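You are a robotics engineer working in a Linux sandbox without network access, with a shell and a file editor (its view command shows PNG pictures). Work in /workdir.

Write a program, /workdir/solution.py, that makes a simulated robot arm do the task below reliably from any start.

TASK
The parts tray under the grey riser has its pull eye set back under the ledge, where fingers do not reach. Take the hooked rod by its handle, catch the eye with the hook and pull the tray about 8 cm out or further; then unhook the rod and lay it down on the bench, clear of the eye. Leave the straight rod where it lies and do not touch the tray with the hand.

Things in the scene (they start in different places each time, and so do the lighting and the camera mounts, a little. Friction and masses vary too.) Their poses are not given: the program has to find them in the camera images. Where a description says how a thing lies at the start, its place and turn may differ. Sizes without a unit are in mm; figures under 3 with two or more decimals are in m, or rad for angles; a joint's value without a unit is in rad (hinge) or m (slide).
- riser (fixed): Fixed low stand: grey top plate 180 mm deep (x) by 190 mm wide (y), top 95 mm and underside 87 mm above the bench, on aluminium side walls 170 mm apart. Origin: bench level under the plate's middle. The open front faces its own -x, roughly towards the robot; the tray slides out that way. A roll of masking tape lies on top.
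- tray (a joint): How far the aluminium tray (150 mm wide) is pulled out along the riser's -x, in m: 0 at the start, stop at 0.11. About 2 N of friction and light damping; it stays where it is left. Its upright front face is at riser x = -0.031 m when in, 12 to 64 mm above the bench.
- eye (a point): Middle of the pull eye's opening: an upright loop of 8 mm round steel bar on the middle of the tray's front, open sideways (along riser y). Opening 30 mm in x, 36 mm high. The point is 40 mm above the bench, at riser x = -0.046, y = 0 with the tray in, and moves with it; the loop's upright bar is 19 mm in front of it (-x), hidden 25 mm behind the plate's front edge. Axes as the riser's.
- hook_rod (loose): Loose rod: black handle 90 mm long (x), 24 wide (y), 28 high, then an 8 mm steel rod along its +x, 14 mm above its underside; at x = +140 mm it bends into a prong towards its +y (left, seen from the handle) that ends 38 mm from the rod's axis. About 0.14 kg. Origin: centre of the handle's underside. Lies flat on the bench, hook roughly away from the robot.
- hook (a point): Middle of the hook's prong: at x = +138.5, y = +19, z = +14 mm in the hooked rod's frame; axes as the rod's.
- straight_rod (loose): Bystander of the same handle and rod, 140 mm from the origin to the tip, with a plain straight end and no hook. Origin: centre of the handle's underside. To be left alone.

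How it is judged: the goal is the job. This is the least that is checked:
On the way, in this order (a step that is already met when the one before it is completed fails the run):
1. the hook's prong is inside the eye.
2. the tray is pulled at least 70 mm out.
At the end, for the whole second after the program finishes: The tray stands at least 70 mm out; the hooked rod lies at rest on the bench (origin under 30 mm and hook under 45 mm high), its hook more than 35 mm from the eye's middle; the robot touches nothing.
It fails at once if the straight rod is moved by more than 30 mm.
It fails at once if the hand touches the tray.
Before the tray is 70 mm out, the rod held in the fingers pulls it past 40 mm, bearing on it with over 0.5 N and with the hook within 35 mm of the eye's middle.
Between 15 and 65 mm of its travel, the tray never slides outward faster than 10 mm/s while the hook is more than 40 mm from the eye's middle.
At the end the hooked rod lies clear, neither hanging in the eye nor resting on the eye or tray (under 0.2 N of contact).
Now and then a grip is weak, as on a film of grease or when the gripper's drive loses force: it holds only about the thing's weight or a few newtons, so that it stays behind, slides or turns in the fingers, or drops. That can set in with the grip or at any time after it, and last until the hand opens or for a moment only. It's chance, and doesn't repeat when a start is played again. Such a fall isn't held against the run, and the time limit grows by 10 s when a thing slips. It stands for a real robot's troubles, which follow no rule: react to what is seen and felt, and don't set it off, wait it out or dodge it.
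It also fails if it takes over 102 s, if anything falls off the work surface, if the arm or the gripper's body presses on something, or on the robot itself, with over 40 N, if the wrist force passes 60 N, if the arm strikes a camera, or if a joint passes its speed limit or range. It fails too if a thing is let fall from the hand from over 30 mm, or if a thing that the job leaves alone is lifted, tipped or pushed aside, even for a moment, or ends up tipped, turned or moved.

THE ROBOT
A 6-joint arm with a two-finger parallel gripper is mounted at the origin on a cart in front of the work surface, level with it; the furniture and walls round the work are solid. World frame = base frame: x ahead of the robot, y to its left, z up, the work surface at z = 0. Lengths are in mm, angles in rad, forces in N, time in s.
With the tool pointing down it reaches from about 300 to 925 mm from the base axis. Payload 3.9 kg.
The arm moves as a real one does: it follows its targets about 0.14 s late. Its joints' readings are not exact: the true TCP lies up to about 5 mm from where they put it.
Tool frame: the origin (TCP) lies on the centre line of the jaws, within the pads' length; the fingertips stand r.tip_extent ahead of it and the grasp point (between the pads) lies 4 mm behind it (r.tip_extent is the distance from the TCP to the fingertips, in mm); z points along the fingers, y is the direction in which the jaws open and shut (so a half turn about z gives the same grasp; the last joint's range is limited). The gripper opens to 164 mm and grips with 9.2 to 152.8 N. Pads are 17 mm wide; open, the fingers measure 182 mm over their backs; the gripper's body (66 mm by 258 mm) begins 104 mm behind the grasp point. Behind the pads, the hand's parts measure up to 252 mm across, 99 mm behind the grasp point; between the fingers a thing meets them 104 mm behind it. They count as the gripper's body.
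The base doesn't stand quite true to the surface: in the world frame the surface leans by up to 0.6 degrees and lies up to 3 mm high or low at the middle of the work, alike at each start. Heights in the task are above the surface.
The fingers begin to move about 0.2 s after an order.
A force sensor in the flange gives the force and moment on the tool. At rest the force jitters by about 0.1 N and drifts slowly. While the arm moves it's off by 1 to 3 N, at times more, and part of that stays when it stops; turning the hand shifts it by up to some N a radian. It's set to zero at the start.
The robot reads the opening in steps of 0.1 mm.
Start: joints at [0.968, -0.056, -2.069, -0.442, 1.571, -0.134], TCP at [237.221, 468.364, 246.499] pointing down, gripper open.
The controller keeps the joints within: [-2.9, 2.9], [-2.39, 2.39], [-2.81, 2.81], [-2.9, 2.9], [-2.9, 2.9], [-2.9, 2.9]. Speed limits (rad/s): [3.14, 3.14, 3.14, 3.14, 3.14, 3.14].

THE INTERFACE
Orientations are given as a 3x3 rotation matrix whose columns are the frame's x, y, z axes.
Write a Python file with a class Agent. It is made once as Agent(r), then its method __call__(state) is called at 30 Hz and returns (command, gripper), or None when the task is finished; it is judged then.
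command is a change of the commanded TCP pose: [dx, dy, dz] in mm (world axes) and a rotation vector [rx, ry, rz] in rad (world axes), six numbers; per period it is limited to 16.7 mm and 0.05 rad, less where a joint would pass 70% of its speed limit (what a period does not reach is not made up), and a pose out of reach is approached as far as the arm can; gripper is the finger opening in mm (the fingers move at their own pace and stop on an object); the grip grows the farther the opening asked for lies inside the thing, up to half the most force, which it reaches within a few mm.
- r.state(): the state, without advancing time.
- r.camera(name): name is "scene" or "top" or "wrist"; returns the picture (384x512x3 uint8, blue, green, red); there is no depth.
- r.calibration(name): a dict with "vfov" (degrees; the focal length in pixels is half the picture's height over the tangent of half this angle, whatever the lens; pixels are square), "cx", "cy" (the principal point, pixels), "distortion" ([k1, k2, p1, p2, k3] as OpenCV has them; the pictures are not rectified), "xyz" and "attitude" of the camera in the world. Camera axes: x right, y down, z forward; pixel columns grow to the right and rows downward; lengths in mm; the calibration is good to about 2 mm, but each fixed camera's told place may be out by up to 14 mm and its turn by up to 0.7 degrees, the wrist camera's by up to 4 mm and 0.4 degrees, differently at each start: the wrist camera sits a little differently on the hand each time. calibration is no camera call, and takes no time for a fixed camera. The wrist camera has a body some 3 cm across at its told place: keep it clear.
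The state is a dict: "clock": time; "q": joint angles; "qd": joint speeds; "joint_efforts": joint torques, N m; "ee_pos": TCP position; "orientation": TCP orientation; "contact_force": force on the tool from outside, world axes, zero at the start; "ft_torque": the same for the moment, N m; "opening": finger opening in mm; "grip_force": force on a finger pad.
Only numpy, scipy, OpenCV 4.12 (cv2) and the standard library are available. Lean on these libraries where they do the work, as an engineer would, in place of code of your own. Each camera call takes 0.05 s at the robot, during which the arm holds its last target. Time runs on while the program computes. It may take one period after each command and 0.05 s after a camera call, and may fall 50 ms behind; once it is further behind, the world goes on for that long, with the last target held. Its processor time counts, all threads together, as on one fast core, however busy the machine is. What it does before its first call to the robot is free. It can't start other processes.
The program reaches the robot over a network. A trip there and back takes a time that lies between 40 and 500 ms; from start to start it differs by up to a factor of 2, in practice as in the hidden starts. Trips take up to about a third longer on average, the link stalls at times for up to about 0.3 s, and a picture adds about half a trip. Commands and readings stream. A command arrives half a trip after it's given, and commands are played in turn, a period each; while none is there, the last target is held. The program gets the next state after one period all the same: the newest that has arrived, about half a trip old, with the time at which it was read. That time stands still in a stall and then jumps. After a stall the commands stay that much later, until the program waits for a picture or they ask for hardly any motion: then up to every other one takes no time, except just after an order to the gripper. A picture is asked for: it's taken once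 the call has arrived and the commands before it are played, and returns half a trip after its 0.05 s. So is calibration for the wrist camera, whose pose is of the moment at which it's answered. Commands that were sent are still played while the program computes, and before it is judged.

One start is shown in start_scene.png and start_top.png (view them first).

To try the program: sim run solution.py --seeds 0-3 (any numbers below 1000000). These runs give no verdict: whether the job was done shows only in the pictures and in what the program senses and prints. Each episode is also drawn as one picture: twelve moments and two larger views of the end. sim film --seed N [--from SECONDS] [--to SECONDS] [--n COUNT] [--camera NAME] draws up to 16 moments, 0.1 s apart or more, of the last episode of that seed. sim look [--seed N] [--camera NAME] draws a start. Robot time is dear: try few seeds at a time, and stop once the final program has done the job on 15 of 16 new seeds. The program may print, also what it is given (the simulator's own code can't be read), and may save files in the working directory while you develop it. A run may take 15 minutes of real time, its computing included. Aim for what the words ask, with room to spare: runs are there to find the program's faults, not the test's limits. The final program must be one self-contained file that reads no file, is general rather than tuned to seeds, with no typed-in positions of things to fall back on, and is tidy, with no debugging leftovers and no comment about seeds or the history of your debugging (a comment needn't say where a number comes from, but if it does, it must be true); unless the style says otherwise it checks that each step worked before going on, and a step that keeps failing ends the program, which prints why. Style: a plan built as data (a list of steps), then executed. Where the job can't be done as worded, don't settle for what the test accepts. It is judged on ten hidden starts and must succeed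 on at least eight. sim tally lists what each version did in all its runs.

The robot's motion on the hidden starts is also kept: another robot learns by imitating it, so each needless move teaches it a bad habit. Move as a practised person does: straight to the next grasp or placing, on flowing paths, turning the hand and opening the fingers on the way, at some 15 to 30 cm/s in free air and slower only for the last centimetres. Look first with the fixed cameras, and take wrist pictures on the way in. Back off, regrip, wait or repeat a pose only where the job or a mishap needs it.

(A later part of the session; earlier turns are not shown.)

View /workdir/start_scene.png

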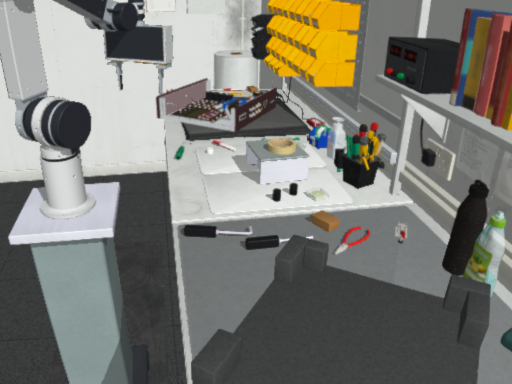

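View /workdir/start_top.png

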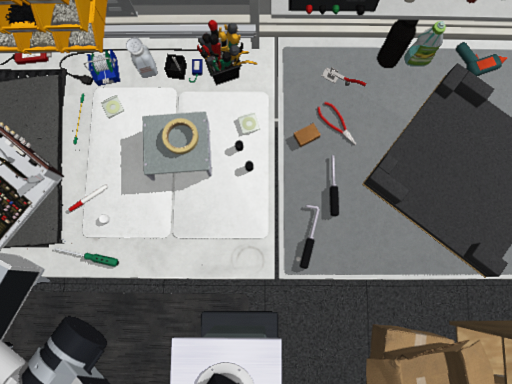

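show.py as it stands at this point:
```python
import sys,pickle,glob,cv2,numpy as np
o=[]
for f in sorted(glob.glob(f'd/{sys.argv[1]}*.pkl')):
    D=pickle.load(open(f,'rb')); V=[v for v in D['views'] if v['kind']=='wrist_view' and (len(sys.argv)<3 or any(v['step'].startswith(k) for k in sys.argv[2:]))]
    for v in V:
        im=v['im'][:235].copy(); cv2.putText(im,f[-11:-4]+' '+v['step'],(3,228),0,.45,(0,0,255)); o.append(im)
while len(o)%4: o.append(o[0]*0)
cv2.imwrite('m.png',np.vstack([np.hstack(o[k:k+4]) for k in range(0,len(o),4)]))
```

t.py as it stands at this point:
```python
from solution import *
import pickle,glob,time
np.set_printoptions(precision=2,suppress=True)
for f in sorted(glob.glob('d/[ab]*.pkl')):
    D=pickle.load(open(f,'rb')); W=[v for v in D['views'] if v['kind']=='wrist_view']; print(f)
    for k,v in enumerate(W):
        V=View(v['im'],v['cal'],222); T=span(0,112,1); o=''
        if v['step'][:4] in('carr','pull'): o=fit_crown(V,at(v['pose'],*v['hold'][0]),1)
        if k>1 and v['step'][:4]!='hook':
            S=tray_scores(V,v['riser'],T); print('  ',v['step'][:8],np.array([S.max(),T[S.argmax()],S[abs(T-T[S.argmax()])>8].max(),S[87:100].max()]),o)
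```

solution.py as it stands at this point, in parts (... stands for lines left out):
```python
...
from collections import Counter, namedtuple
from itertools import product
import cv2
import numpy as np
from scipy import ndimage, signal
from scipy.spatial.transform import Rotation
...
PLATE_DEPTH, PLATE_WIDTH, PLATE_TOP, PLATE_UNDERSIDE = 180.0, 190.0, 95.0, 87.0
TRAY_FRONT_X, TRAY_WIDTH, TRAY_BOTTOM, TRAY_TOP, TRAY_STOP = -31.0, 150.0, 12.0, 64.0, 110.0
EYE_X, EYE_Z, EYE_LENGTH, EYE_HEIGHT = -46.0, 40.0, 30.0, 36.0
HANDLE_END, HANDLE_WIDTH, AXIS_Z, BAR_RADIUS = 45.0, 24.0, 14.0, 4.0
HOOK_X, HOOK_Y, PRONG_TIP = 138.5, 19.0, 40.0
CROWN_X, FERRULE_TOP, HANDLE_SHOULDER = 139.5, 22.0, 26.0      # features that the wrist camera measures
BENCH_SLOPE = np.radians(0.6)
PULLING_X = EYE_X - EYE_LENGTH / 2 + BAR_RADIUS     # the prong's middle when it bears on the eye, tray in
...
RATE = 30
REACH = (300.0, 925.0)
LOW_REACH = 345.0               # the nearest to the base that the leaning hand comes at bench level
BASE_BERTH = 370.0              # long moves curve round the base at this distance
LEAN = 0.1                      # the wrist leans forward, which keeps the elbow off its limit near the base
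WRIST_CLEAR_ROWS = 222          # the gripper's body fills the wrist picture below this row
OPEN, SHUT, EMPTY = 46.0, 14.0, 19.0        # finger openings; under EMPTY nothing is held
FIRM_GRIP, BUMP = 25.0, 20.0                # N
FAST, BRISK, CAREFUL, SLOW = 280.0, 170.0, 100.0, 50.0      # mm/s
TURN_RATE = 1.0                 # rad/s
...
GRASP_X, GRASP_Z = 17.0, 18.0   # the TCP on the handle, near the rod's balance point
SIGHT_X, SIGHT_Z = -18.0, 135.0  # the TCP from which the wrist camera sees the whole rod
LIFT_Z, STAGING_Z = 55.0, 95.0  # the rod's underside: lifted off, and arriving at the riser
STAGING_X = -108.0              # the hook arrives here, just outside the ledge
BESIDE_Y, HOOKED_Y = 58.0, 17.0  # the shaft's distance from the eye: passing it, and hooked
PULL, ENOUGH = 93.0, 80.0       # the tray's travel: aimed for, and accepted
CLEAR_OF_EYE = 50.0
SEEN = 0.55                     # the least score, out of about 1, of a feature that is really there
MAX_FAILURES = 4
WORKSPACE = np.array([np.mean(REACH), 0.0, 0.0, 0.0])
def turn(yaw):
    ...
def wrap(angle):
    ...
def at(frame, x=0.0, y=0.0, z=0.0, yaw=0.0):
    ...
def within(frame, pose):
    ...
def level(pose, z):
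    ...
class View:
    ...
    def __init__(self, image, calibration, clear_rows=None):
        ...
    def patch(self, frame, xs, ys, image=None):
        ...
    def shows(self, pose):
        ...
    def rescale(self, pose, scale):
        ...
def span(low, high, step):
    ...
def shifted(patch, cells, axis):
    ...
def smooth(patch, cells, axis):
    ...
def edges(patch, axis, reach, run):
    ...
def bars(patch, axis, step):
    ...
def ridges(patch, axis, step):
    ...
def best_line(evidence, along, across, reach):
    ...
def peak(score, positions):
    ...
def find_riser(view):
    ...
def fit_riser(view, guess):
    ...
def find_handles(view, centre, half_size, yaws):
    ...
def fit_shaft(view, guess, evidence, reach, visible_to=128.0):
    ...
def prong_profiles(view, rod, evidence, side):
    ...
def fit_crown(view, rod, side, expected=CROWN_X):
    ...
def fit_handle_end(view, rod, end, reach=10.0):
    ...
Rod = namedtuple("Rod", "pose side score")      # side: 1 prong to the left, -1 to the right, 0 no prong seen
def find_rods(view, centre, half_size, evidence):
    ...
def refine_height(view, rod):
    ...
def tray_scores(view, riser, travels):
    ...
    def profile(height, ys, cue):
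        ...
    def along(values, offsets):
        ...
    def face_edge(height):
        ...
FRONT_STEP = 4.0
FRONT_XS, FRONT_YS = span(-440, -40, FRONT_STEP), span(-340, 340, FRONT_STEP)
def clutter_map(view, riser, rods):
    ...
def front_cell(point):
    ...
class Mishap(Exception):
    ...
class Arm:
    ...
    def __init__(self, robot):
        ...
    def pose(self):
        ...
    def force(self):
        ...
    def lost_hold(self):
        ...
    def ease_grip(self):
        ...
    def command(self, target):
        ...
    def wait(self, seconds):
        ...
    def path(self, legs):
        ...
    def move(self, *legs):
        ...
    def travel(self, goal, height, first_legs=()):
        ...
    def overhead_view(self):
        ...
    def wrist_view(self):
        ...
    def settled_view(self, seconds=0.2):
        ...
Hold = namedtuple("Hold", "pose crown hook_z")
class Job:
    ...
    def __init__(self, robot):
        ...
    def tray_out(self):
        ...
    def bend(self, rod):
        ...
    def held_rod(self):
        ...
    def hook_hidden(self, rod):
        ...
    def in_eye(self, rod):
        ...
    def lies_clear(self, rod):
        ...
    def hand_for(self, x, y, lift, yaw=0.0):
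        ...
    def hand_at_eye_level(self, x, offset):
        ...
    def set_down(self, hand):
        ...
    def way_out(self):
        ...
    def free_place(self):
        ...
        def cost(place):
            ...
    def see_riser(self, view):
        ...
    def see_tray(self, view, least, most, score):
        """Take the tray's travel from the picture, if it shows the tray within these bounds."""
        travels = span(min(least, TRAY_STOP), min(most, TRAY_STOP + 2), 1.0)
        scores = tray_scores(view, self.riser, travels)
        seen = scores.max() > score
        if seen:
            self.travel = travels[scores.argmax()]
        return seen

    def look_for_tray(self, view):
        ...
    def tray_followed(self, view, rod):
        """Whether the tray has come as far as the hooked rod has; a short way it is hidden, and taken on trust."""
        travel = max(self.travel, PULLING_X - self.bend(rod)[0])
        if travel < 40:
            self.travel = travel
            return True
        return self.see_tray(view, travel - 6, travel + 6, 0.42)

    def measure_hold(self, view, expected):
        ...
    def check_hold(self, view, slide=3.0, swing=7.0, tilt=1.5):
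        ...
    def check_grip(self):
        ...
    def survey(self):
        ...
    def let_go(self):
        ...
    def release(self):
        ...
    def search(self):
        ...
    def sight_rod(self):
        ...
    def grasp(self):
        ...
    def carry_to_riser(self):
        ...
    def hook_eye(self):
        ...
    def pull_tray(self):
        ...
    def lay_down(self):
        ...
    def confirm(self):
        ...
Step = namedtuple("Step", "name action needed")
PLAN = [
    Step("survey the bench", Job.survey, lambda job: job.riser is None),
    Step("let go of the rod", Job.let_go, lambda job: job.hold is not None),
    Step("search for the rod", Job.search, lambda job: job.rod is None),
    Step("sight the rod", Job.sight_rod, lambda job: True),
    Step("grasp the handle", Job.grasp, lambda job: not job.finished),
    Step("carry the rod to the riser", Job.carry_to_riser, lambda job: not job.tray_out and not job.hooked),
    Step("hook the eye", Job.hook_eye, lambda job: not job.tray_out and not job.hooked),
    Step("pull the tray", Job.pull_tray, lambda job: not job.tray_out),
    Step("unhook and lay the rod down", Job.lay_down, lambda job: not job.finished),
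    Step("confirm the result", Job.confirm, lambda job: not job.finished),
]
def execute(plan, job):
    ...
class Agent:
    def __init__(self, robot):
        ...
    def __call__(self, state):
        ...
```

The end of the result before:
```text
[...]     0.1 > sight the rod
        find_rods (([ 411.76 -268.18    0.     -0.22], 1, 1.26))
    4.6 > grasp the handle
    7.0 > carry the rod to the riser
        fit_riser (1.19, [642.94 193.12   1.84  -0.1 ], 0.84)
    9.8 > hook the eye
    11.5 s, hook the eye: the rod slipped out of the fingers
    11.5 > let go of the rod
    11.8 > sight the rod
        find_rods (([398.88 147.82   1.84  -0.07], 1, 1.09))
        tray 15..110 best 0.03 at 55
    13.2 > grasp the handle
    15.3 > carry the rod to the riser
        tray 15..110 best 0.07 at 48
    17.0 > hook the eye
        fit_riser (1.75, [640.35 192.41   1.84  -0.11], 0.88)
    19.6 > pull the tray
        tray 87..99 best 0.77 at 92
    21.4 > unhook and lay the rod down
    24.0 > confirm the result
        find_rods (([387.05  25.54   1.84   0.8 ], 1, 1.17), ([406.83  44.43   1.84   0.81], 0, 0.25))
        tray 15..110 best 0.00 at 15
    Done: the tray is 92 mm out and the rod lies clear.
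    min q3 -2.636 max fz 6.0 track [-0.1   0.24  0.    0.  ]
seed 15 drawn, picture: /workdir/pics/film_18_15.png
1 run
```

```bash
cd /workdir; python3 show.py f sight confirm pull; sed -i 's/travel - 6, travel + 6, 0.42/travel - 6, travel + EYE_LENGTH - 2 * BAR_RADIUS, 0.42/' solution.py
cat >> x4.py <<'E'
if MODE=='lift':
    _rel=Job.release; N=[0]
    def rel(s):
        yield from _rel(s)
        if not N[0]: N[0]=1; s.rod=None
    Job.release=rel
E
inj(){ (cat solution.py; sed "s/@@/$1/" x4.py; cat devtail.py) > dev.py; echo "=== $1"; sim run dev.py --seeds $2 | cut -c1-220; }
inj unhook 16; inj lift 17
```

View /workdir/m.png

```text
=== unhook
seed 16: ran (25.47 s, 0.61 s of it while the program computed)
  peaks (forces smoothed over 0.04 s; joint_speed as a share of its limit): {'wrist_N': 5.36, 'joint_speed': 0.42}
  printed:
    0.2 > survey the bench
        find_rods (([ 418.72 -327.61    0.      0.03], 1, 0.88), ([ 491.81 -219.85    0.     -0.28], 0, 0.07))
    0.2 > sight the rod
        find_rods (([ 424.8  -318.63    0.      0.02], 1, 1.33), ([ 499.46 -211.63    0.     -0.29], 0, 0.00))
    5.0 > grasp the handle
        hold ([-18.18   1.91 -18.     0.  ], 139.48, 14.00) hook [120.32   2.07] grip 76 23.491
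    7.4 > carry the rod to the riser
        hold ([-18.15   0.49 -18.     0.  ], 139.63, 14.00) hook [120.35   1.15] grip 76 23.491
        fit_riser (1.16, [646.2   98.9    1.84   0.01], 0.87)
    10.1 > hook the eye
        fit_riser (1.63, [645.73  99.13   2.28   0.01], 0.78)
        hold ([-18.18   0.56 -18.     0.  ], None, 14.00) hook [120.32   0.64] grip 76 23.491
    12.8 > pull the tray
        hold ([-18.16  -0.33 -18.     0.01], 139.68, 14.00) hook [120.34   1.04] grip 76 23.491
        tray 87..115 best 0.74 at 104
    14.7 > unhook and lay the rod down
    15.5 s, unhook and lay the rod down: the rod slipped out of the fingers
    15.5 > let go of the rod
    15.8 > sight the rod
        find_rods (([365.87  87.16   2.28   0.02], 1, 1.13))
        tray 98..126 best 0.57 at 106
    17.3 > grasp the handle
        hold ([-19.2    0.51 -22.    -0.01], 142.82, 26.00) hook [119.29  -1.02] grip 76 23.491
    19.6 > unhook and lay the rod down
    22.4 > confirm the result
        find_rods (([386.77 -82.81   2.28   0.77], 1, 1.19))
        tray 15..110 best 0.00 at 15
    Done: the tray is 106 mm out and the rod lies clear.
    min q3 -2.672 max fz 5.2 track [-0.12  0.41 -0.03  0.  ]
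seed 16 drawn, picture: /workdir/pics/film_19_16.png
1 run
=== lift
seed 17: ran (32.57 s, 0.35 s of it while the program computed)
  peaks (forces smoothed over 0.04 s; joint_speed as a share of its limit): {'wrist_N': 4.75, 'joint_speed': 0.44}
  printed:
    0.2 > survey the bench
        find_rods (([ 505.96 -280.41    0.     -0.08], 1, 0.80), ([ 484.1  -363.96    0.      0.2 ], 0, 0.08))
    0.2 > sight the rod
        find_rods (([ 523.9  -293.5     0.     -0.09], 1, 1.20), ([ 500.85 -379.24    0.      0.19], 0, 0.13))
    5.0 > grasp the handle
        hold ([-18.9    0.53 -18.    -0.01], 139.19, 14.00) hook [119.6   -0.55] grip 76 23.491
    7.5 > carry the rod to the riser
    9.0 s, carry the rod to the riser: the rod slipped out of the fingers
    9.0 > let go of the rod
    9.4 > search for the rod
        find_rods (([ 504.7  -280.07    0.     -0.1 ], 1, 0.79), ([ 484.1  -363.92    0.      0.2 ], 0, 0.06))
    12.0 > sight the rod
        find_rods (([ 523.26 -293.57    0.     -0.11], 1, 1.21), ([ 500.98 -379.31    0.      0.19], 0, 0.14), ([ 460.58 -387.05    0.      0.19], 0, 0.09))
    16.9 > grasp the handle
        hold ([-19.21   0.37 -18.    -0.  ], 139.08, 14.00) hook [119.29  -0.02] grip 76 23.491
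    19.4 > carry the rod to the riser
        hold ([-19.66   0.65 -18.    -0.01], 139.52, 14.00) hook [118.84  -0.34] grip 76 23.491
        fit_riser (1.22, [644.54 101.83   1.84   0.02], 0.86)
    22.1 > hook the eye
        fit_riser (1.75, [642.63 101.79   2.71   0.01], 0.81)
        hold ([-19.33  -0.07 -18.     0.  ], None, 14.00) hook [119.17   0.45] grip 76 23.491
    24.9 > pull the tray
        hold ([-19.1    0.51 -18.    -0.01], 139.04, 14.00) hook [119.4   -0.33] grip 76 23.491
        tray 87..115 best 0.80 at 103
    27.0 > unhook and lay the rod down
    29.3 > confirm the result
        find_rods (([384.86 -79.85   2.71   0.76], 1, 1.30))
        tray 15..110 best 0.00 at 15
    Done: the tray is 103 mm out and the rod lies clear.
    min q3 -2.662 max fz 5.1 track [-0.07  0.37  0.05  0.  ]
seed 17 drawn, picture: /workdir/pics/film_20_17.png
1 run
```

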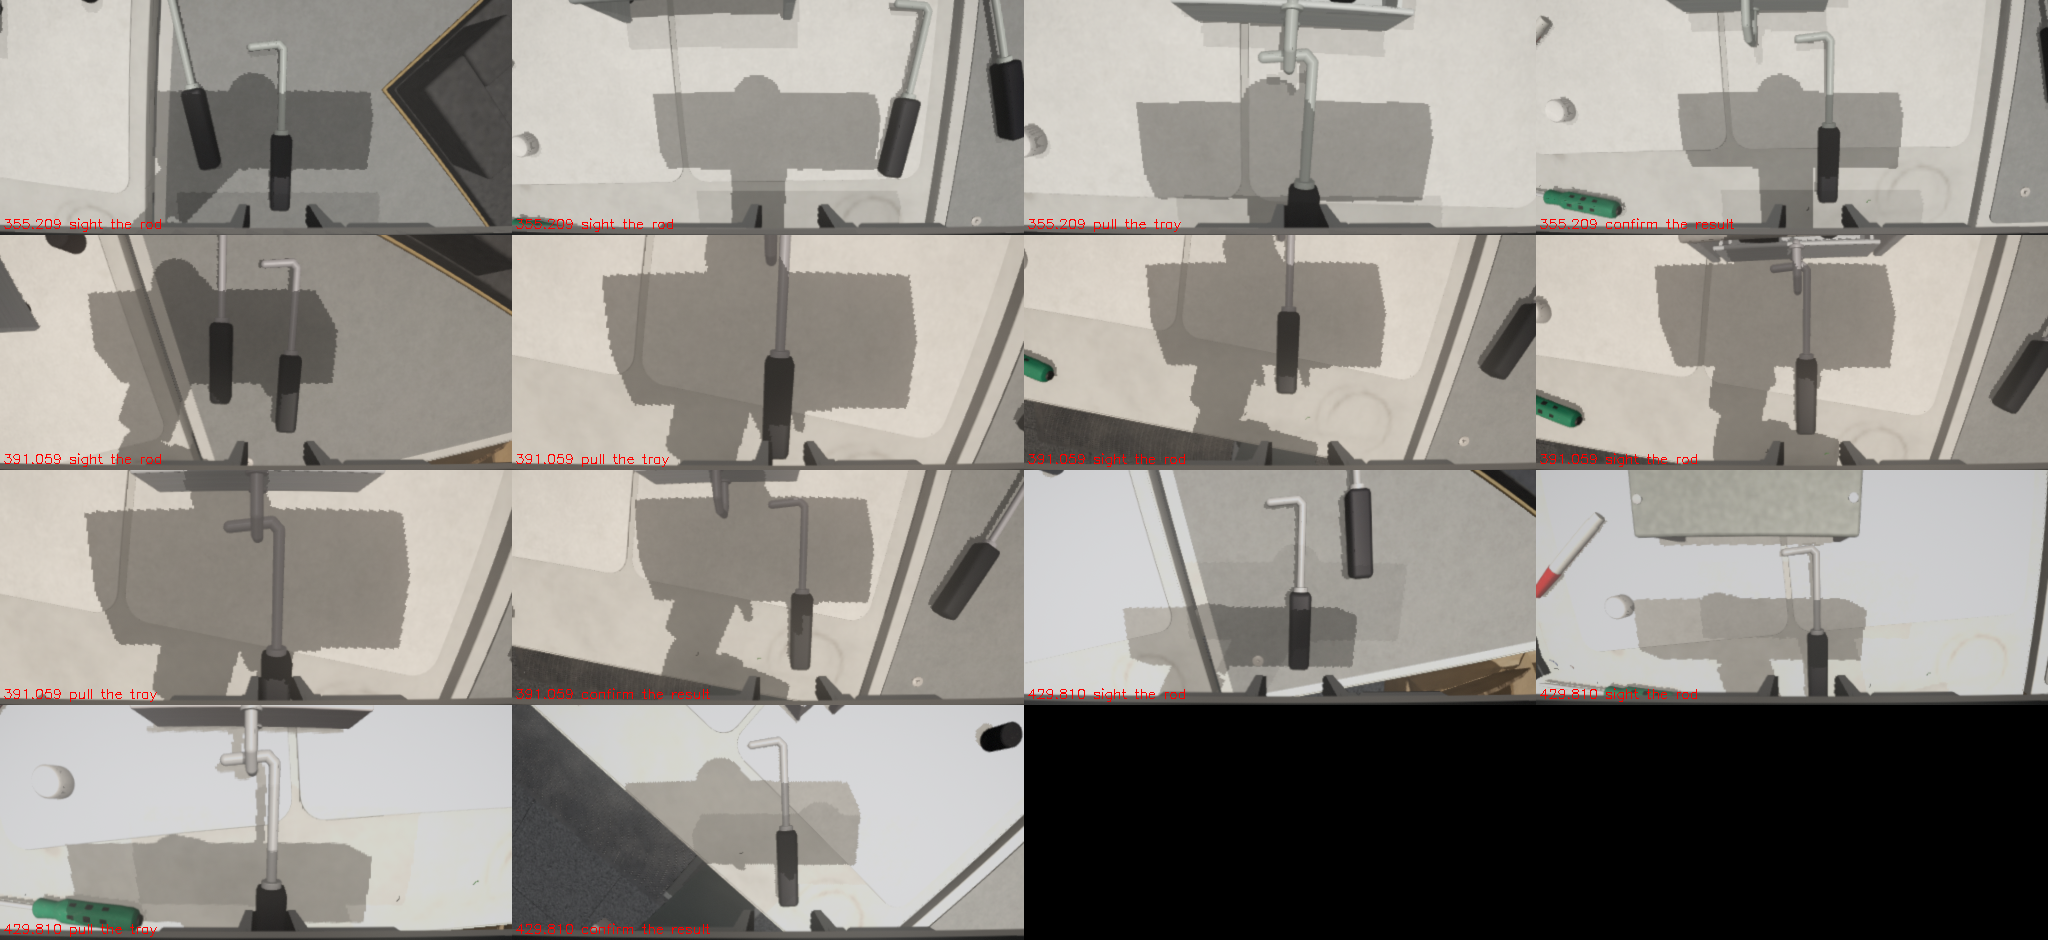

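```bash
cd /workdir; cat > t.py <<'E'
from solution import *
import pickle,glob,time
np.set_printoptions(precision=2,suppress=True,linewidth=200)
o=[]
for f in sorted(glob.glob('d/[cf]*.pkl')):
    D=pickle.load(open(f,'rb')); v=[v for v in D['views'] if v['step'][:4]=='pull'][-1]
    V=View(v['im'],v['cal'],222); T=span(84,112,2); print(tray_scores(V,v['riser'],T))
    xs,ys=span(-190,-100,.3),span(-80,80,.3); J=V.patch(at(v['riser'],z=62),xs,ys,V.colour)[::-1,::-1].copy()
    for x in(-162,-124): J[int((-100-x)/.3),::4]=(0,0,255)
    o.append(J)
cv2.imwrite('m.png',np.vstack([np.hstack(o[k:k+3]) for k in (0,3,6)]))
E
python3 t.py
```

View /workdir/m.png

```text
[0.16 0.19 0.55 0.7  0.7  0.61 0.24 0.19 0.38 0.37 0.37 0.18 0.16 0.2  0.22]
[0.16 0.31 0.73 0.75 0.69 0.37 0.39 0.53 0.48 0.47 0.35 0.47 0.47 0.32 0.23]
[0.28 0.29 0.67 0.74 0.73 0.47 0.25 0.2  0.41 0.4  0.39 0.19 0.2  0.19 0.17]
[0.13 0.31 0.65 0.78 0.79 0.7  0.42 0.3  0.43 0.39 0.36 0.33 0.15 0.15 0.15]
[0.11 0.13 0.46 0.64 0.64 0.26 0.23 0.28 0.51 0.53 0.51 0.34 0.39 0.35 0.26]
[0.26 0.46 0.74 0.7  0.55 0.33 0.29 0.38 0.46 0.41 0.22 0.15 0.22 0.25 0.21]
[0.16 0.18 0.59 0.68 0.77 0.64 0.43 0.24 0.41 0.4  0.38 0.31 0.23 0.12 0.11]
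[0.14 0.16 0.35 0.64 0.64 0.59 0.18 0.21 0.45 0.73 0.74 0.65 0.24 0.37 0.38]
[0.14 0.14 0.39 0.69 0.71 0.58 0.3  0.31 0.56 0.76 0.77 0.5  0.29 0.3  0.36]
```

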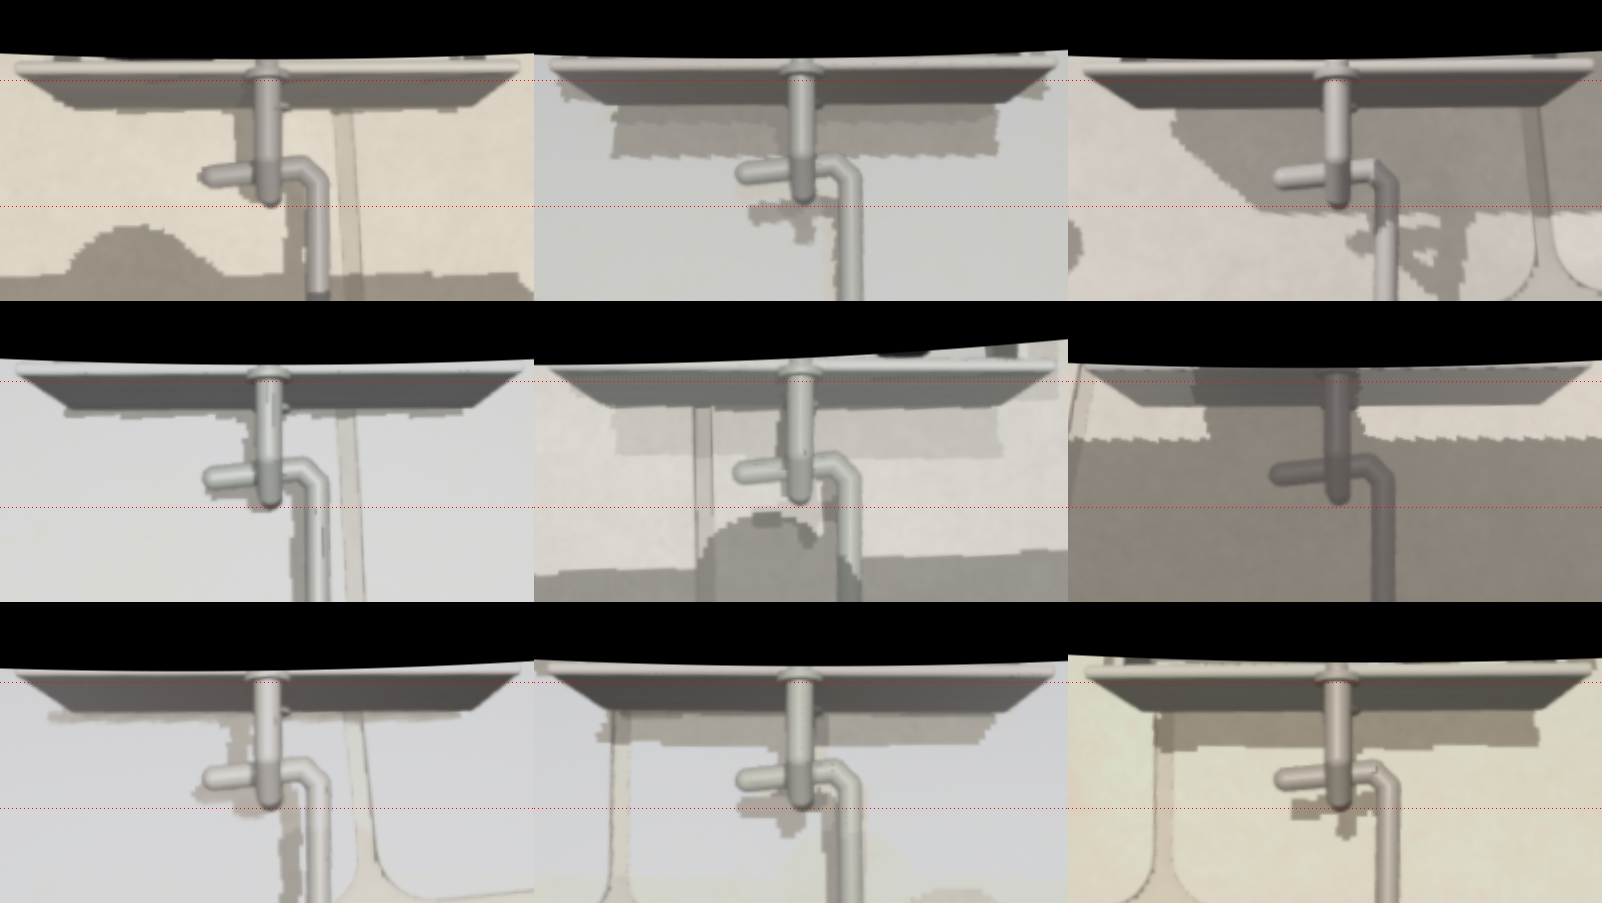

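```bash
cd /workdir; python3 - <<'E'
s=open('solution.py').read()
def rep(a,b):
    global s
    assert s.count(a)==1,(s.count(a),a); s=s.replace(a,b)
rep('''        if seen:
            self.travel = travels[scores.argmax()]
''','''        if seen:        # the innermost good match, as the tray's shadow can make another further out
            self.travel = travels[np.argmax(scores > scores.max() - 0.15)] + 1
''')
open('solution.py','w').write(s)
E
cat > t.py <<'E'
from solution import *
import pickle,glob
for f in sorted(glob.glob('d/[abcf]*.pkl')):
    o=[]
    for v in pickle.load(open(f,'rb'))['views']:
        if v['step'][:4] in('pull','conf'):
            V=View(v['im'],v['cal'],222); T=span(87 if v['step'][0]=='p' else 15,112,1); S=tray_scores(V,v['riser'],T); o.append((v['step'][:4],round(float(S.max()),2),float(T[np.argmax(S>S.max()-.15)]+1)))
    print(o)
E
python3 t.py; cat solution.py; python3 -m pyflakes solution.py; awk 'length>120' solution.py
```

```text
[('pull', 0.73, 90.0)]
[('pull', 0.81, 90.0)]
[('pull', 0.79, 90.0), ('conf', 0.81, 93.0)]
[('pull', 0.7, 88.0), ('conf', 0.72, 89.0)]
[('pull', 0.72, 90.0), ('conf', 0.68, 92.0)]
[('pull', 0.72, 89.0), ('conf', 0.0, 16.0)]
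[('pull', 0.7, 89.0), ('conf', 0.77, 89.0)]
[('pull', 0.76, 89.0), ('conf', 0.73, 88.0)]
[('pull', 0.74, 89.0)]
[('pull', 0.79, 89.0), ('conf', 0.79, 90.0)]
[('pull', 0.64, 90.0), ('conf', 0.74, 89.0)]
[('pull', 0.16, 88.0), ('pull', 0.76, 88.0), ('conf', 0.68, 87.0)]
[('pull', 0.77, 90.0), ('conf', 0.0, 16.0)]
[('pull', 0.74, 90.0), ('conf', 0.0, 16.0)]
[('pull', 0.79, 90.0), ('conf', 0.0, 16.0)]
"""Pull the parts tray out from under the riser with the hooked rod, then lay the rod down.

The job is the list PLAN at the end of this file. Every step checks its own result and raises
Mishap if it is wrong; the rod is then set down, and the plan is gone through again, leaving
out the steps that are no longer needed.

Lengths are in mm, angles in rad. A pose is [x, y, z, yaw]; the hand points down, with a small fixed lean.
"""
from collections import Counter, namedtuple
from itertools import product

import cv2
import numpy as np
from scipy import ndimage, signal
from scipy.spatial.transform import Rotation

# The things, in their own frames.
PLATE_DEPTH, PLATE_WIDTH, PLATE_TOP, PLATE_UNDERSIDE = 180.0, 190.0, 95.0, 87.0
TRAY_FRONT_X, TRAY_WIDTH, TRAY_BOTTOM, TRAY_TOP, TRAY_STOP = -31.0, 150.0, 12.0, 64.0, 110.0
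EYE_X, EYE_Z, EYE_LENGTH, EYE_HEIGHT = -46.0, 40.0, 30.0, 36.0
HANDLE_END, HANDLE_WIDTH, AXIS_Z, BAR_RADIUS = 45.0, 24.0, 14.0, 4.0
HOOK_X, HOOK_Y, PRONG_TIP = 138.5, 19.0, 40.0
CROWN_X, FERRULE_TOP, HANDLE_SHOULDER = 139.5, 22.0, 26.0      # features that the wrist camera measures
BENCH_SLOPE = np.radians(0.6)
PULLING_X = EYE_X - EYE_LENGTH / 2 + BAR_RADIUS     # the prong's middle when it bears on the eye, tray in

# The robot.
RATE = 30
REACH = (300.0, 925.0)
LOW_REACH = 345.0               # the nearest to the base that the leaning hand comes at bench level
BASE_BERTH = 370.0              # long moves curve round the base at this distance
LEAN = 0.1                      # the wrist leans forward, which keeps the elbow off its limit near the base
WRIST_CLEAR_ROWS = 222          # the gripper's body fills the wrist picture below this row
OPEN, SHUT, EMPTY = 46.0, 14.0, 19.0        # finger openings; under EMPTY nothing is held
FIRM_GRIP, BUMP = 25.0, 20.0                # N
FAST, BRISK, CAREFUL, SLOW = 280.0, 170.0, 100.0, 50.0      # mm/s
TURN_RATE = 1.0                 # rad/s

# The way the job is done.
GRASP_X, GRASP_Z = 17.0, 18.0   # the TCP on the handle, near the rod's balance point
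SIGHT_X, SIGHT_Z = -18.0, 135.0  # the TCP from which the wrist camera sees the whole rod
LIFT_Z, STAGING_Z = 55.0, 95.0  # the rod's underside: lifted off, and arriving at the riser
STAGING_X = -108.0              # the hook arrives here, just outside the ledge
BESIDE_Y, HOOKED_Y = 58.0, 17.0  # the shaft's distance from the eye: passing it, and hooked
PULL, ENOUGH = 93.0, 80.0       # the tray's travel: aimed for, and accepted
CLEAR_OF_EYE = 50.0
SEEN = 0.55                     # the least score, out of about 1, of a feature that is really there
MAX_FAILURES = 4
WORKSPACE = np.array([np.mean(REACH), 0.0, 0.0, 0.0])


# ---------------------------------------------------------------- geometry

def turn(yaw):
    return np.array([[np.cos(yaw), -np.sin(yaw)], [np.sin(yaw), np.cos(yaw)]])


def wrap(angle):
    return (angle + np.pi) % (2 * np.pi) - np.pi


def at(frame, x=0.0, y=0.0, z=0.0, yaw=0.0):
    """The world pose of a pose given in `frame`."""
    return np.r_[frame[:2] + turn(frame[3]) @ [x, y], frame[2] + z, wrap(frame[3] + yaw)]


def within(frame, pose):
    """A world pose expressed in `frame`."""
    return np.r_[turn(-frame[3]) @ (pose[:2] - frame[:2]), pose[2] - frame[2], wrap(pose[3] - frame[3])]


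def level(pose, z):
    return np.r_[pose[:2], z, pose[3]]


# ---------------------------------------------------------------- vision

class View:
    """A picture with its calibration, which can be resampled on level planes."""

    def __init__(self, image, calibration, clear_rows=None):
        self.colour = image
        self.shade = np.log(cv2.cvtColor(image, cv2.COLOR_BGR2GRAY).astype(np.float32) + 20)
        if clear_rows:
            self.shade[clear_rows:] = np.nan
        focal = image.shape[0] / 2 / np.tan(np.radians(calibration["vfov"]) / 2)
        self.matrix = np.array([[focal, 0, calibration["cx"]], [0, focal, calibration["cy"]], [0, 0, 1]])
        self.distortion = np.asarray(calibration["distortion"], float)
        self.xyz = np.asarray(calibration["xyz"], float)
        self.attitude = np.asarray(calibration["attitude"], float)

    def patch(self, frame, xs, ys, image=None):
        """Log brightness (or `image`) at the evenly spaced points [xs, ys] of `frame`; NaN where unseen."""
        axes = turn(frame[3])
        grid = np.column_stack([np.r_[axes[:, 1] * (ys[1] - ys[0]), 0], np.r_[axes[:, 0] * (xs[1] - xs[0]), 0],
                                at(frame, xs[0], ys[0])[:3] - self.xyz])
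        maps = cv2.initUndistortRectifyMap(self.matrix, self.distortion, np.linalg.inv(self.attitude.T @ grid),
                                           np.eye(3), (len(ys), len(xs)), cv2.CV_32FC1)
        if image is not None:
            return cv2.remap(image, *maps, cv2.INTER_LINEAR)
        return cv2.remap(self.shade, *maps, cv2.INTER_LINEAR, borderValue=np.nan)

    def shows(self, pose):
        return np.isfinite(self.patch(pose, (-8, 8), (-8, 8))).all()

    def rescale(self, pose, scale):
        """Where a thing really is that looks `scale` times its size at `pose`."""
        return np.r_[self.xyz + (pose[:3] - self.xyz) / scale, pose[3]]


def span(low, high, step):
    return np.arange(low, high + step / 2, step)


def shifted(patch, cells, axis):
    """The value `cells` further along `axis`."""
    return np.roll(patch, -int(round(cells)), axis)


def smooth(patch, cells, axis):
    size = int(cells) | 1
    return cv2.blur(np.nan_to_num(patch), (size, 1) if axis else (1, size))


def edges(patch, axis, reach, run):
    """Evidence, 0 to 1, of an edge across `axis` that is straight for `run` cells."""
    step = np.abs(smooth(shifted(patch, reach, axis) - shifted(patch, -reach, axis), run, 1 - axis))
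    return step / (step + 0.05)


def bars(patch, axis, step):
    """Evidence of 8 mm round steel bar across `axis`: two edges and, unlike a shadow, a bright crown."""
    rim = edges(patch, axis, 0.8 / step, 6 / step)
    outline = np.sqrt(shifted(rim, BAR_RADIUS / step, axis) * shifted(rim, -BAR_RADIUS / step, axis))
    crown = smooth(patch - (shifted(patch, 2.8 / step, axis) + shifted(patch, -2.8 / step, axis)) / 2,
                   6 / step, 1 - axis)
    return outline + 0.4 * np.tanh(crown / 0.05)


def ridges(patch, axis, step):
    """Evidence of the steel bar where it is only a few pixels wide: a thin line, bright or dark."""
    a, b = (smooth(patch - shifted(patch, side * 8 / step, axis), 6 / step, 1 - axis) for side in (-1, 1))
    return np.tanh(np.maximum(np.minimum(a, b), 0.5 * np.minimum(-a, -b)) / 0.15)


def best_line(evidence, along, across, reach):
    """The best line through `evidence` whose two ends lie within `reach` of 0 across: score and both ends."""
    step = across[1] - across[0]
    rows = np.linspace(0, len(along) - 1, 16).round().astype(int)
    near, far = np.meshgrid(span(-reach[0], reach[0], step), span(-reach[1], reach[1], step))
    columns = (near[..., None] + (far - near)[..., None] * rows / rows[-1] - across[0]) / step
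    score = evidence[rows, columns.round().astype(int)].mean(-1)
    return *peak(score, near), peak(score, far)[1]


def peak(score, positions):
    """The highest score, and the position of the middle of its hump."""
    top = score.max()
    weight = np.maximum(score - top + 0.2 * abs(top) + 1e-6, 0)
    humps, _ = ndimage.label(weight)
    return top, np.average(positions, weights=weight * (humps == humps.flat[score.argmax()]))


def find_riser(view):
    """The plate's whole outline, anywhere within the arm's reach: score and pose."""
    step, best = 2.5, (0.0, None)
    xs, ys = span(-380, 380, step), span(-550, 550, step)
    for yaw in np.radians(span(-36, 36, 2)):
        frame = at(WORKSPACE, z=PLATE_TOP, yaw=yaw)
        patch = view.patch(frame, xs, ys)
        along, across = (np.nan_to_num(np.abs(shifted(patch, 1, k) - shifted(patch, -1, k))) for k in (0, 1))
        ends = smooth(np.clip(along - across, 0, 0.2), 0.95 * PLATE_WIDTH / step, 1)
        sides = smooth(np.clip(across - along, 0, 0.2), 0.95 * PLATE_DEPTH / step, 0)
        score = (shifted(ends, PLATE_DEPTH / 2 / step, 0) * shifted(ends, -PLATE_DEPTH / 2 / step, 0)
                 * shifted(sides, PLATE_WIDTH / 2 / step, 1) * shifted(sides, -PLATE_WIDTH / 2 / step, 1))
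        _, top, _, (j, i) = cv2.minMaxLoc(score)
        if top > best[0]:
            best = (top, at(frame, xs[i], ys[j], -PLATE_TOP))
    return best[0] ** 0.25 / 0.2, best[1]


def fit_riser(view, guess):
    """The plate's front edge and the sides that start from it, near `guess`: score and pose."""
    step, best = 0.5, (-np.inf, None, 0.0)
    xs, ys = span(-PLATE_DEPTH / 2 - 20, -PLATE_DEPTH / 2 + 60, step), span(-125, 125, step)
    for yaw in np.radians(span(-3.5, 3.5, 0.35)):
        frame = at(guess, z=PLATE_TOP, yaw=yaw)
        patch = view.patch(frame, xs, ys)
        front = edges(patch, 0, 2, 15)
        side = np.where(np.isnan(patch), 0, edges(patch, 1, 2, 15) - 0.4)
        front_sum = np.cumsum(front, 1)[2:81]
        side_sum = np.cumsum(side[::-1], 0)[::-1][2:81]
        for width in span(PLATE_WIDTH - 8, PLATE_WIDTH + 8, step):
            n = int(round(width / step))
            line = (front_sum[:, n:] - front_sum[:, :-n]) / n
            score = line + (side_sum[:, n:] + side_sum[:, :-n]) * step / 60
            _, top, _, (j, i) = cv2.minMaxLoc(score)
            if top > best[0]:
                middle = view.rescale(at(frame, xs[i + 2], ys[j] + width / 2), width / PLATE_WIDTH)
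                best = (top, at(middle, PLATE_DEPTH / 2, z=-PLATE_TOP), line[i, j])
    return best


def find_handles(view, centre, half_size, yaws):
    """Poses of dark bars of a handle's size around `centre`, best first; which end is which is left open."""
    step, found = 2.5, []
    xs, ys = span(-half_size, half_size, step), span(-half_size, half_size, step)
    for yaw in yaws:
        frame = at(centre, z=AXIS_Z, yaw=yaw)
        patch = view.patch(frame, xs, ys)
        core = np.maximum(shifted(patch, 7.5 / step, 1), shifted(patch, -7.5 / step, 1))
        flanks = np.minimum(shifted(patch, 17.5 / step, 1), shifted(patch, -17.5 / step, 1))
        dark = np.clip(flanks - np.maximum(core, patch), -0.2, 0.5)
        beyond = smooth(np.maximum(dark, 0), 20 / step, 0)
        score = smooth(dark, 2 * HANDLE_END / step, 0) - np.maximum(
            shifted(beyond, (HANDLE_END + 15) / step, 0), shifted(beyond, -(HANDLE_END + 15) / step, 0)) / 1.5
        for i, j in np.argwhere((score > 0.2) & (score == cv2.dilate(score, np.ones((15, 15))))):
            found.append((score[i, j], at(frame, xs[i], ys[j], -AXIS_Z)))
    handles = []
    for _, pose in sorted(found, key=lambda item: -item[0]):
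        apart = all(np.linalg.norm(pose[:2] - other[:2]) > 35 for other in handles)
        if apart and REACH[0] < np.linalg.norm(pose[:2]) < REACH[1]:
            handles.append(pose)
    return handles[:5]


def fit_shaft(view, guess, evidence, reach, visible_to=128.0):
    """The steel shaft near `guess`: score, and `guess` moved sideways and turned onto it."""
    step = 0.4
    xs, ys = span(54, visible_to, step), span(-32, 32, step)
    score, near, far = best_line(evidence(view.patch(at(guess, z=AXIS_Z), xs, ys), 1, step), xs, ys, reach)
    slope = (far - near) / (xs[-1] - xs[0])
    return score, at(guess, y=near - slope * xs[0], yaw=np.arctan(slope))


def prong_profiles(view, rod, evidence, side):
    """Across the prong, on the shaft's left (`side` 1) or right (-1): x, evidence of a bar, and brightness."""
    step, lean = 0.4, 0.1
    xs, ys = span(-22, 22, step), side * span(-9, 15, step)
    patch = view.patch(at(rod, HOOK_X, side * HOOK_Y, AXIS_Z, side * lean), xs, ys)
    brightness = ndimage.gaussian_filter1d(np.median(np.nan_to_num(patch), 1), 0.6 / step)
    near = np.abs(xs) < 12
    return HOOK_X + xs[near], np.median(evidence(patch, 0, step), 1)[near], brightness[near]


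def fit_crown(view, rod, side, expected=CROWN_X):
    """The x of the bright line along the prong's top, favouring one near `expected`; None if there is none."""
    xs, bar, brightness = prong_profiles(view, rod, bars, side)
    bar = ndimage.maximum_filter1d(bar, 7)
    crowns = [i for i in signal.argrelmax(brightness, order=3)[0] if bar[i] > SEEN]
    if not crowns:
        return None
    i = max(crowns, key=lambda i: bar[i] - 0.12 * abs(xs[i] - expected))
    before, top, after = brightness[i - 1:i + 2]
    return xs[i] + (xs[1] - xs[0]) * (after - before) / (2 * (2 * top - before - after))


def fit_handle_end(view, rod, end, reach=10.0):
    """Contrast and x of the handle's front (`end` 1) or rear (-1) end."""
    xs, ys = span(-reach - 2, reach + 2, 0.4), span(-5, 5, 1.0)
    frame = at(rod, end * HANDLE_END, z=FERRULE_TOP if end > 0 else HANDLE_SHOULDER)
    profile = np.exp(view.patch(frame, xs, ys)).mean(1)
    rise = np.nan_to_num(end * (profile[6:] - profile[:-6]) / np.minimum(profile[6:], profile[:-6]))
    _, x = peak(np.nan_to_num(end * (profile[6:] - profile[:-6])) * (rise > 0.6 * rise.max()), xs[3:-3])
    return rise.max(), end * HANDLE_END + x


Rod = namedtuple("Rod", "pose side score")      # side: 1 prong to the left, -1 to the right, 0 no prong seen


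def find_rods(view, centre, half_size, evidence):
    """Black handles with a shaft around `centre`, those with the plainest prong first."""
    rods = []
    for handle in find_handles(view, centre, half_size, np.radians(span(-90, 84, 6))):
        shaft, pose = max((fit_shaft(view, at(handle, yaw=end), evidence, (6, 14)) for end in (0, np.pi)),
                          key=lambda fit: fit[0])
        colour = view.patch(at(handle, z=AXIS_Z), span(-30, 30, 5), span(-5, 5, 5), view.colour).mean((0, 1))
        if shaft > SEEN and np.ptp(colour) < 25:
            pose = at(pose, fit_handle_end(view, pose, 1)[1] - HANDLE_END)
            prong, side = max((prong_profiles(view, pose, evidence, side)[1].max(), side) for side in (1, -1))
            rods.append(Rod(pose, side if prong > SEEN else 0, shaft * prong))
    return sorted(rods, key=lambda rod: -rod.score)


def refine_height(view, rod):
    """The rod's pose with the height that its apparent length gives, if both its ends are seen."""
    contrast, rear = fit_handle_end(view, rod.pose, -1, reach=6)
    prong = fit_crown(view, rod.pose, rod.side)
    if prong is None or contrast < 0.3:
< truncated lines 305-501 >
...H / 2

    def in_eye(self, rod):
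        x, y, _, yaw = self.bend(rod)
        return abs(x - EYE_X + self.travel) < EYE_LENGTH / 2 + 2 and 0 < -self.side * y < PRONG_TIP and abs(yaw) < 0.6

    def lies_clear(self, rod):
        x, y, z, _ = within(self.riser, at(rod, HOOK_X, self.side * HOOK_Y, AXIS_Z))
        off_tray = x + 2 * BAR_RADIUS < TRAY_FRONT_X - self.travel or abs(y) > TRAY_WIDTH / 2 + PRONG_TIP
        return off_tray and np.linalg.norm([x - EYE_X + self.travel, y, z - EYE_Z]) > CLEAR_OF_EYE

    # Where to go.

    def hand_for(self, x, y, lift, yaw=0.0):
        """The hand's pose that puts the shaft's end at (x, y) of the riser, with the handle `lift` off the bench."""
        rod = at(at(self.riser, x, y, lift, yaw), -HOOK_X)
        return at(rod, *within(self.hold.pose, np.zeros(4)))

    def hand_at_eye_level(self, x, offset):
        """The same with the hook as high as the eye, and the shaft `offset` beside it, prong towards it."""
        return self.hand_for(x, -self.side * offset, EYE_Z - self.hold.hook_z)

    def set_down(self, hand):
        """`hand` lowered until the rod just clears the bench, which is level with the riser's foot but
        cannot have fallen away from where the rod was taken by more than its greatest slope."""
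        lowest = self.rod[2] - BENCH_SLOPE * np.linalg.norm(hand[:2] - self.rod[:2])
        return level(hand, max(self.riser[2], lowest) - self.hold.pose[2] + 0.7)

    def way_out(self):
        """Legs that take the hook out of the eye and from under the ledge, if it may be there."""
        x, y, _, _ = self.bend(self.held_rod())
        offset, legs = -self.side * y, []
        if 0 < offset < BESIDE_Y - 10 and x > PULLING_X - TRAY_STOP - 10:
            if self.hooked:
                x = PULLING_X - self.travel + 5
            legs += [(self.hand_at_eye_level(x, offset), SLOW), (self.hand_at_eye_level(x, BESIDE_Y + 4), CAREFUL)]
            offset = BESIDE_Y + 4
        if x > STAGING_X + 6 and abs(offset) < PLATE_WIDTH / 2:
            legs += [(self.hand_at_eye_level(STAGING_X, offset), CAREFUL)]
        return legs

    def free_place(self):
        """The nearest place (x, y, yaw of the shaft's end) in front of the tray with room for rod and fingers."""
        room = ndimage.distance_transform_edt(~self.clutter) * FRONT_STEP
        outline = np.array([(0, self.side * PRONG_TIP), *product(span(-160, 0, 40), [0]),
                            *product([-HOOK_X - HANDLE_END], (-HANDLE_WIDTH / 2, HANDLE_WIDTH / 2)),
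                            *product([GRASP_X - HOOK_X], (-OPEN / 2, OPEN / 2))])

        def cost(place):
            x, y, yaw = place
            hand = self.hand_for(x, y, 0, yaw)[:2]
            clearance = min(room[front_cell(point)] for point in outline @ turn(yaw).T + (x, y))
            shortfall = max(0, 16 - clearance) + max(0, LOW_REACH + 15 - np.linalg.norm(hand))
            return np.linalg.norm(hand - self.arm.target[:2]) + 60 * abs(yaw) + 30 * shortfall

        return min(product(PULLING_X - self.travel - span(0, 40, 20), -self.side * span(85, 145, 20),
                           self.side * span(0, 0.9, 0.15)), key=cost)

    # Looking and checking.

    def see_riser(self, view):
        score, riser, front = fit_riser(view, self.riser)
        if score > 0.8 and front > SEEN:
            self.riser, self.riser_sighted = riser, True

    def see_tray(self, view, least, most, score):
        """Take the tray's travel from the picture, if it shows the tray within these bounds."""
        travels = span(min(least, TRAY_STOP), min(most, TRAY_STOP + 2), 1.0)
        scores = tray_scores(view, self.riser, travels)
        seen = scores.max() > score
        if seen:        # the innermost good match, as the tray's shadow can make another further out
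            self.travel = travels[np.argmax(scores > scores.max() - 0.15)] + 1
        return seen

    def look_for_tray(self, view):
        return self.see_tray(view, 15, TRAY_STOP, 0.62)

    def tray_followed(self, view, rod):
        """Whether the tray has come as far as the hooked rod has; a short way it is hidden, and taken on trust."""
        travel = max(self.travel, PULLING_X - self.bend(rod)[0])
        if travel < 40:
            self.travel = travel
            return True
        return self.see_tray(view, travel - 6, travel + EYE_LENGTH - 2 * BAR_RADIUS, 0.42)

    def measure_hold(self, view, expected):
        """The rod as the wrist camera sees it in the hand, near where it is `expected`."""
        guess = at(self.arm.pose, *expected.pose)
        under_ledge = self.bend(guess)[0] + PLATE_DEPTH / 2 if self.hook_hidden(guess) else 0.0
        shaft, rod = fit_shaft(view, guess, bars, (5, 12), np.clip(HOOK_X - 10 - under_ledge, 80, 128))
        contrast, front = fit_handle_end(view, rod, 1)
        if shaft < SEEN or contrast < 0.3:
            raise Mishap("the rod does not lie in the fingers as it should")
        rod, crown = at(rod, front - HANDLE_END), None
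        if not self.hook_hidden(rod):
            crown = fit_crown(view, rod, self.side, expected.crown or CROWN_X)
            if crown is None and not self.hooked:
                raise Mishap("the hook is not where it should be")
        return Hold(within(self.arm.pose, rod), crown, expected.hook_z)

    def check_hold(self, view, slide=3.0, swing=7.0, tilt=1.5):
        """Make sure that the rod has not moved in the fingers; a tilt shows as a change in its apparent length."""
        if self.arm.lost_hold:
            raise Mishap("the rod slipped out of the fingers")
        before, now = self.hold, self.measure_hold(view, self.hold)
        self.hold = now._replace(crown=before.crown or now.crown)
        moved = within(at(before.pose, HOOK_X), at(now.pose, HOOK_X))
        tilted = before.crown and now.crown and abs(now.crown - before.crown) > tilt
        if abs(moved[0]) > slide or abs(moved[1]) > swing or tilted:
            raise Mishap("the rod has moved in the fingers")

    def check_grip(self):
        if self.arm.state["grip_force"] < FIRM_GRIP:
            raise Mishap("the grip is weak")

    # The steps.

    def survey(self):
        view = self.arm.overhead_view()
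        score, riser = find_riser(view)
        if score < 0.4:
            raise Mishap("the riser is not in the overhead picture")
        rods = find_rods(view, WORKSPACE, 550, ridges)
        hooked = next((rod for rod in rods if rod.side == 1), None)
        if hooked is None:
            raise Mishap("the hooked rod is not in the overhead picture")
        self.riser, self.rod, self.surveyed_rod = riser, hooked.pose, hooked.pose
        self.clutter = clutter_map(view, riser, [rod for rod in rods if rod is not hooked])
        yield from ()

    def let_go(self):
        """After a mishap: put down what is still in the fingers, so that it can be taken afresh."""
        arm = self.arm
        low = self.set_down(arm.target)
        if not arm.lost_hold and arm.target[2] > low[2] + 8:
            arm.ease_grip()
            yield from arm.move((at(low, z=min(20, arm.target[2] - low[2])), CAREFUL), (low, SLOW))
        yield from self.release()

    def release(self):
        self.rod, self.hold = level(at(self.arm.pose, *self.hold.pose), self.riser[2]), None
        self.arm.holding, self.arm.opening = False, OPEN
        yield from self.arm.wait(0.35)

    def search(self):
        """Find a lost rod from overhead, with the arm out of the way."""
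        yield from self.arm.travel(self.out_of_view, SIGHT_Z)
        rods = find_rods(self.arm.overhead_view(), WORKSPACE, 550, ridges)
        self.rod = next((rod.pose for rod in rods if rod.side or self.hook_hidden(rod.pose)), None)
        if self.rod is None:
            raise Mishap("the hooked rod is not in the overhead picture")

    def sight_rod(self):
        """Locate the loose rod with the wrist camera, and see how far the job has come."""
        self.arm.opening = OPEN
        yield from self.arm.travel(at(self.rod, SIGHT_X, z=SIGHT_Z), LIFT_Z)
        view = yield from self.arm.settled_view()
        rods = find_rods(view, self.rod, 220, bars)
        rod = next((rod for rod in rods if rod.score > 0.7 or self.hook_hidden(rod.pose)), None)
        if rod is None:
            self.rod = next((rod.pose for rod in rods if not view.shows(at(rod.pose, HOOK_X, z=AXIS_Z))), None)
            raise Mishap("the hooked rod is not in the wrist picture")
        self.side = rod.side or self.side
        if self.surveyed_rod is not None:
            camera_error = rod.pose[:2] - self.surveyed_rod[:2]     # the overhead camera's, shared by the riser
            if np.linalg.norm(camera_error) < 45:
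                self.riser[:2] += camera_error
            self.surveyed_rod = None
        if self.riser_sighted:
            followed = self.hooked and self.tray_followed(view, rod.pose)
            self.hooked = (followed or self.look_for_tray(view)) and self.in_eye(rod.pose)
        self.rod = rod.pose if self.riser_sighted or not rod.side else refine_height(view, rod)
        self.finished = self.tray_out and self.lies_clear(self.rod)

    def grasp(self):
        arm = self.arm
        hook_z = EYE_Z - EYE_HEIGHT / 2 + BAR_RADIUS if self.hooked else AXIS_Z     # hooked, it rests in the eye
        grasp = at(self.rod, GRASP_X, z=GRASP_Z + (hook_z - AXIS_Z) / 3)
        x, y, _, _ = within(self.riser, grasp)
        if x > min(-PLATE_DEPTH / 2, TRAY_FRONT_X - self.travel) - 45 and abs(y) < PLATE_WIDTH / 2 + 45:
            raise Mishap("the handle lies too close to the tray to be grasped")
        yield from arm.move((at(grasp, z=35), BRISK), (grasp, CAREFUL))
        arm.opening = SHUT
        yield from arm.wait(0.5)
        view = arm.wrist_view()
        for _ in range(RATE // 2):
            if arm.state["grip_force"] > FIRM_GRIP:
                break
            yield arm.command(arm.target)
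        arm.holding, self.hold = True, Hold(within(grasp, self.rod), None, hook_z)
        if abs(arm.state["opening"] - HANDLE_WIDTH) > 3:
            raise Mishap("the fingers did not close on the handle")
        self.check_grip()
        self.hold = self.measure_hold(view, self.hold)

    def carry_to_riser(self):
        """Bring the hook in front of the ledge, and locate the riser with the wrist camera."""
        legs, self.hooked = self.way_out(), False
        staging = self.hand_for(min(STAGING_X, TRAY_FRONT_X - self.travel - 25), -self.side * BESIDE_Y, STAGING_Z)
        lift = staging[2] if self.riser_sighted else LIFT_Z + GRASP_Z
        yield from self.arm.travel(staging, lift, legs)
        view = yield from self.arm.settled_view()
        self.check_hold(view)
        self.check_grip()
        if self.riser_sighted:
            self.look_for_tray(view)
            return
        self.see_riser(view)
        if not self.riser_sighted:
            yield from self.arm.move((at(staging, 20, z=60), BRISK))
            self.see_riser((yield from self.arm.settled_view()))
            yield from self.arm.move((staging, BRISK))
        if not self.riser_sighted:
            raise Mishap("the riser's front edge is not in the wrist picture")

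    def hook_eye(self):
        """Down to the eye's height, in beside the eye, and sideways through it."""
        x = EYE_X - self.travel - 3
        yield from self.arm.move((self.hand_at_eye_level(min(STAGING_X - 4, x - 10), BESIDE_Y), BRISK),
                                 (self.hand_at_eye_level(x, BESIDE_Y), CAREFUL),
                                 (self.hand_at_eye_level(x, HOOKED_Y), 0.7 * CAREFUL))
        self.hooked = True
        view = yield from self.arm.settled_view(0.1)
        if self.travel == 0:
            self.see_riser(view)
        self.check_hold(view)
        self.check_grip()
        if not self.in_eye(self.held_rod()):
            raise Mishap("the prong has missed the eye")

    def pull_tray(self):
        yield from self.arm.move((self.hand_at_eye_level(PULLING_X - self.travel - 3, HOOKED_Y), SLOW),
                                 (self.hand_at_eye_level(PULLING_X - PULL, HOOKED_Y), 1.2 * CAREFUL))
        view = self.arm.wrist_view()
        self.check_hold(view, slide=6.0, swing=10.0, tilt=3.0)
        self.hooked = self.tray_followed(view, self.held_rod())
        if not self.tray_out:
            raise Mishap("the tray did not come out")

    def lay_down(self):
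        """Unhook, and put the rod on the nearest free place."""
        legs = self.way_out()
        x, y, yaw = self.free_place()
        place = self.set_down(self.hand_for(x, y, 0, yaw))
        if not legs:
            height = max(self.arm.target[2], place[2] + 12)
            legs = [(level(self.arm.target, height), CAREFUL), (level(place, height), CAREFUL)]
        self.arm.ease_grip()
        yield from self.arm.move(*legs, (at(place, z=10), 1.2 * CAREFUL), (place, SLOW))
        self.hooked = False
        yield from self.release()

    def confirm(self):
        yield from self.sight_rod()
        if not self.finished:
            raise Mishap("the rod does not lie clear of a pulled-out tray")


Step = namedtuple("Step", "name action needed")

PLAN = [
    Step("survey the bench", Job.survey, lambda job: job.riser is None),
    Step("let go of the rod", Job.let_go, lambda job: job.hold is not None),
    Step("search for the rod", Job.search, lambda job: job.rod is None),
    Step("sight the rod", Job.sight_rod, lambda job: True),
    Step("grasp the handle", Job.grasp, lambda job: not job.finished),
    Step("carry the rod to the riser", Job.carry_to_riser, lambda job: not job.tray_out and not job.hooked),
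    Step("hook the eye", Job.hook_eye, lambda job: not job.tray_out and not job.hooked),
    Step("pull the tray", Job.pull_tray, lambda job: not job.tray_out),
    Step("unhook and lay the rod down", Job.lay_down, lambda job: not job.finished),
    Step("confirm the result", Job.confirm, lambda job: not job.finished),
]


def execute(plan, job):
    """Go through the plan, starting over after each mishap, until it is done or a step keeps failing."""
    failures = Counter()
    while not job.finished:
        for step in plan:
            try:
                if step.needed(job):
                    yield from step.action(job)
            except Mishap as mishap:
                failures[step.name] += 1
                print(f"{job.arm.state['clock']:.1f} s, {step.name}: {mishap}")
                if failures[step.name] == MAX_FAILURES:
                    print(f"Giving up: '{step.name}' has failed {MAX_FAILURES} times.")
                    return
                break
    print(f"Done: the tray is {job.travel:.0f} mm out and the rod lies clear.")


class Agent:
    def __init__(self, robot):
        self.job = Job(robot)
        self.commands = execute(PLAN, self.job)

    def __call__(self, state):
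        self.job.arm.state = state
        return next(self.commands, None)
```

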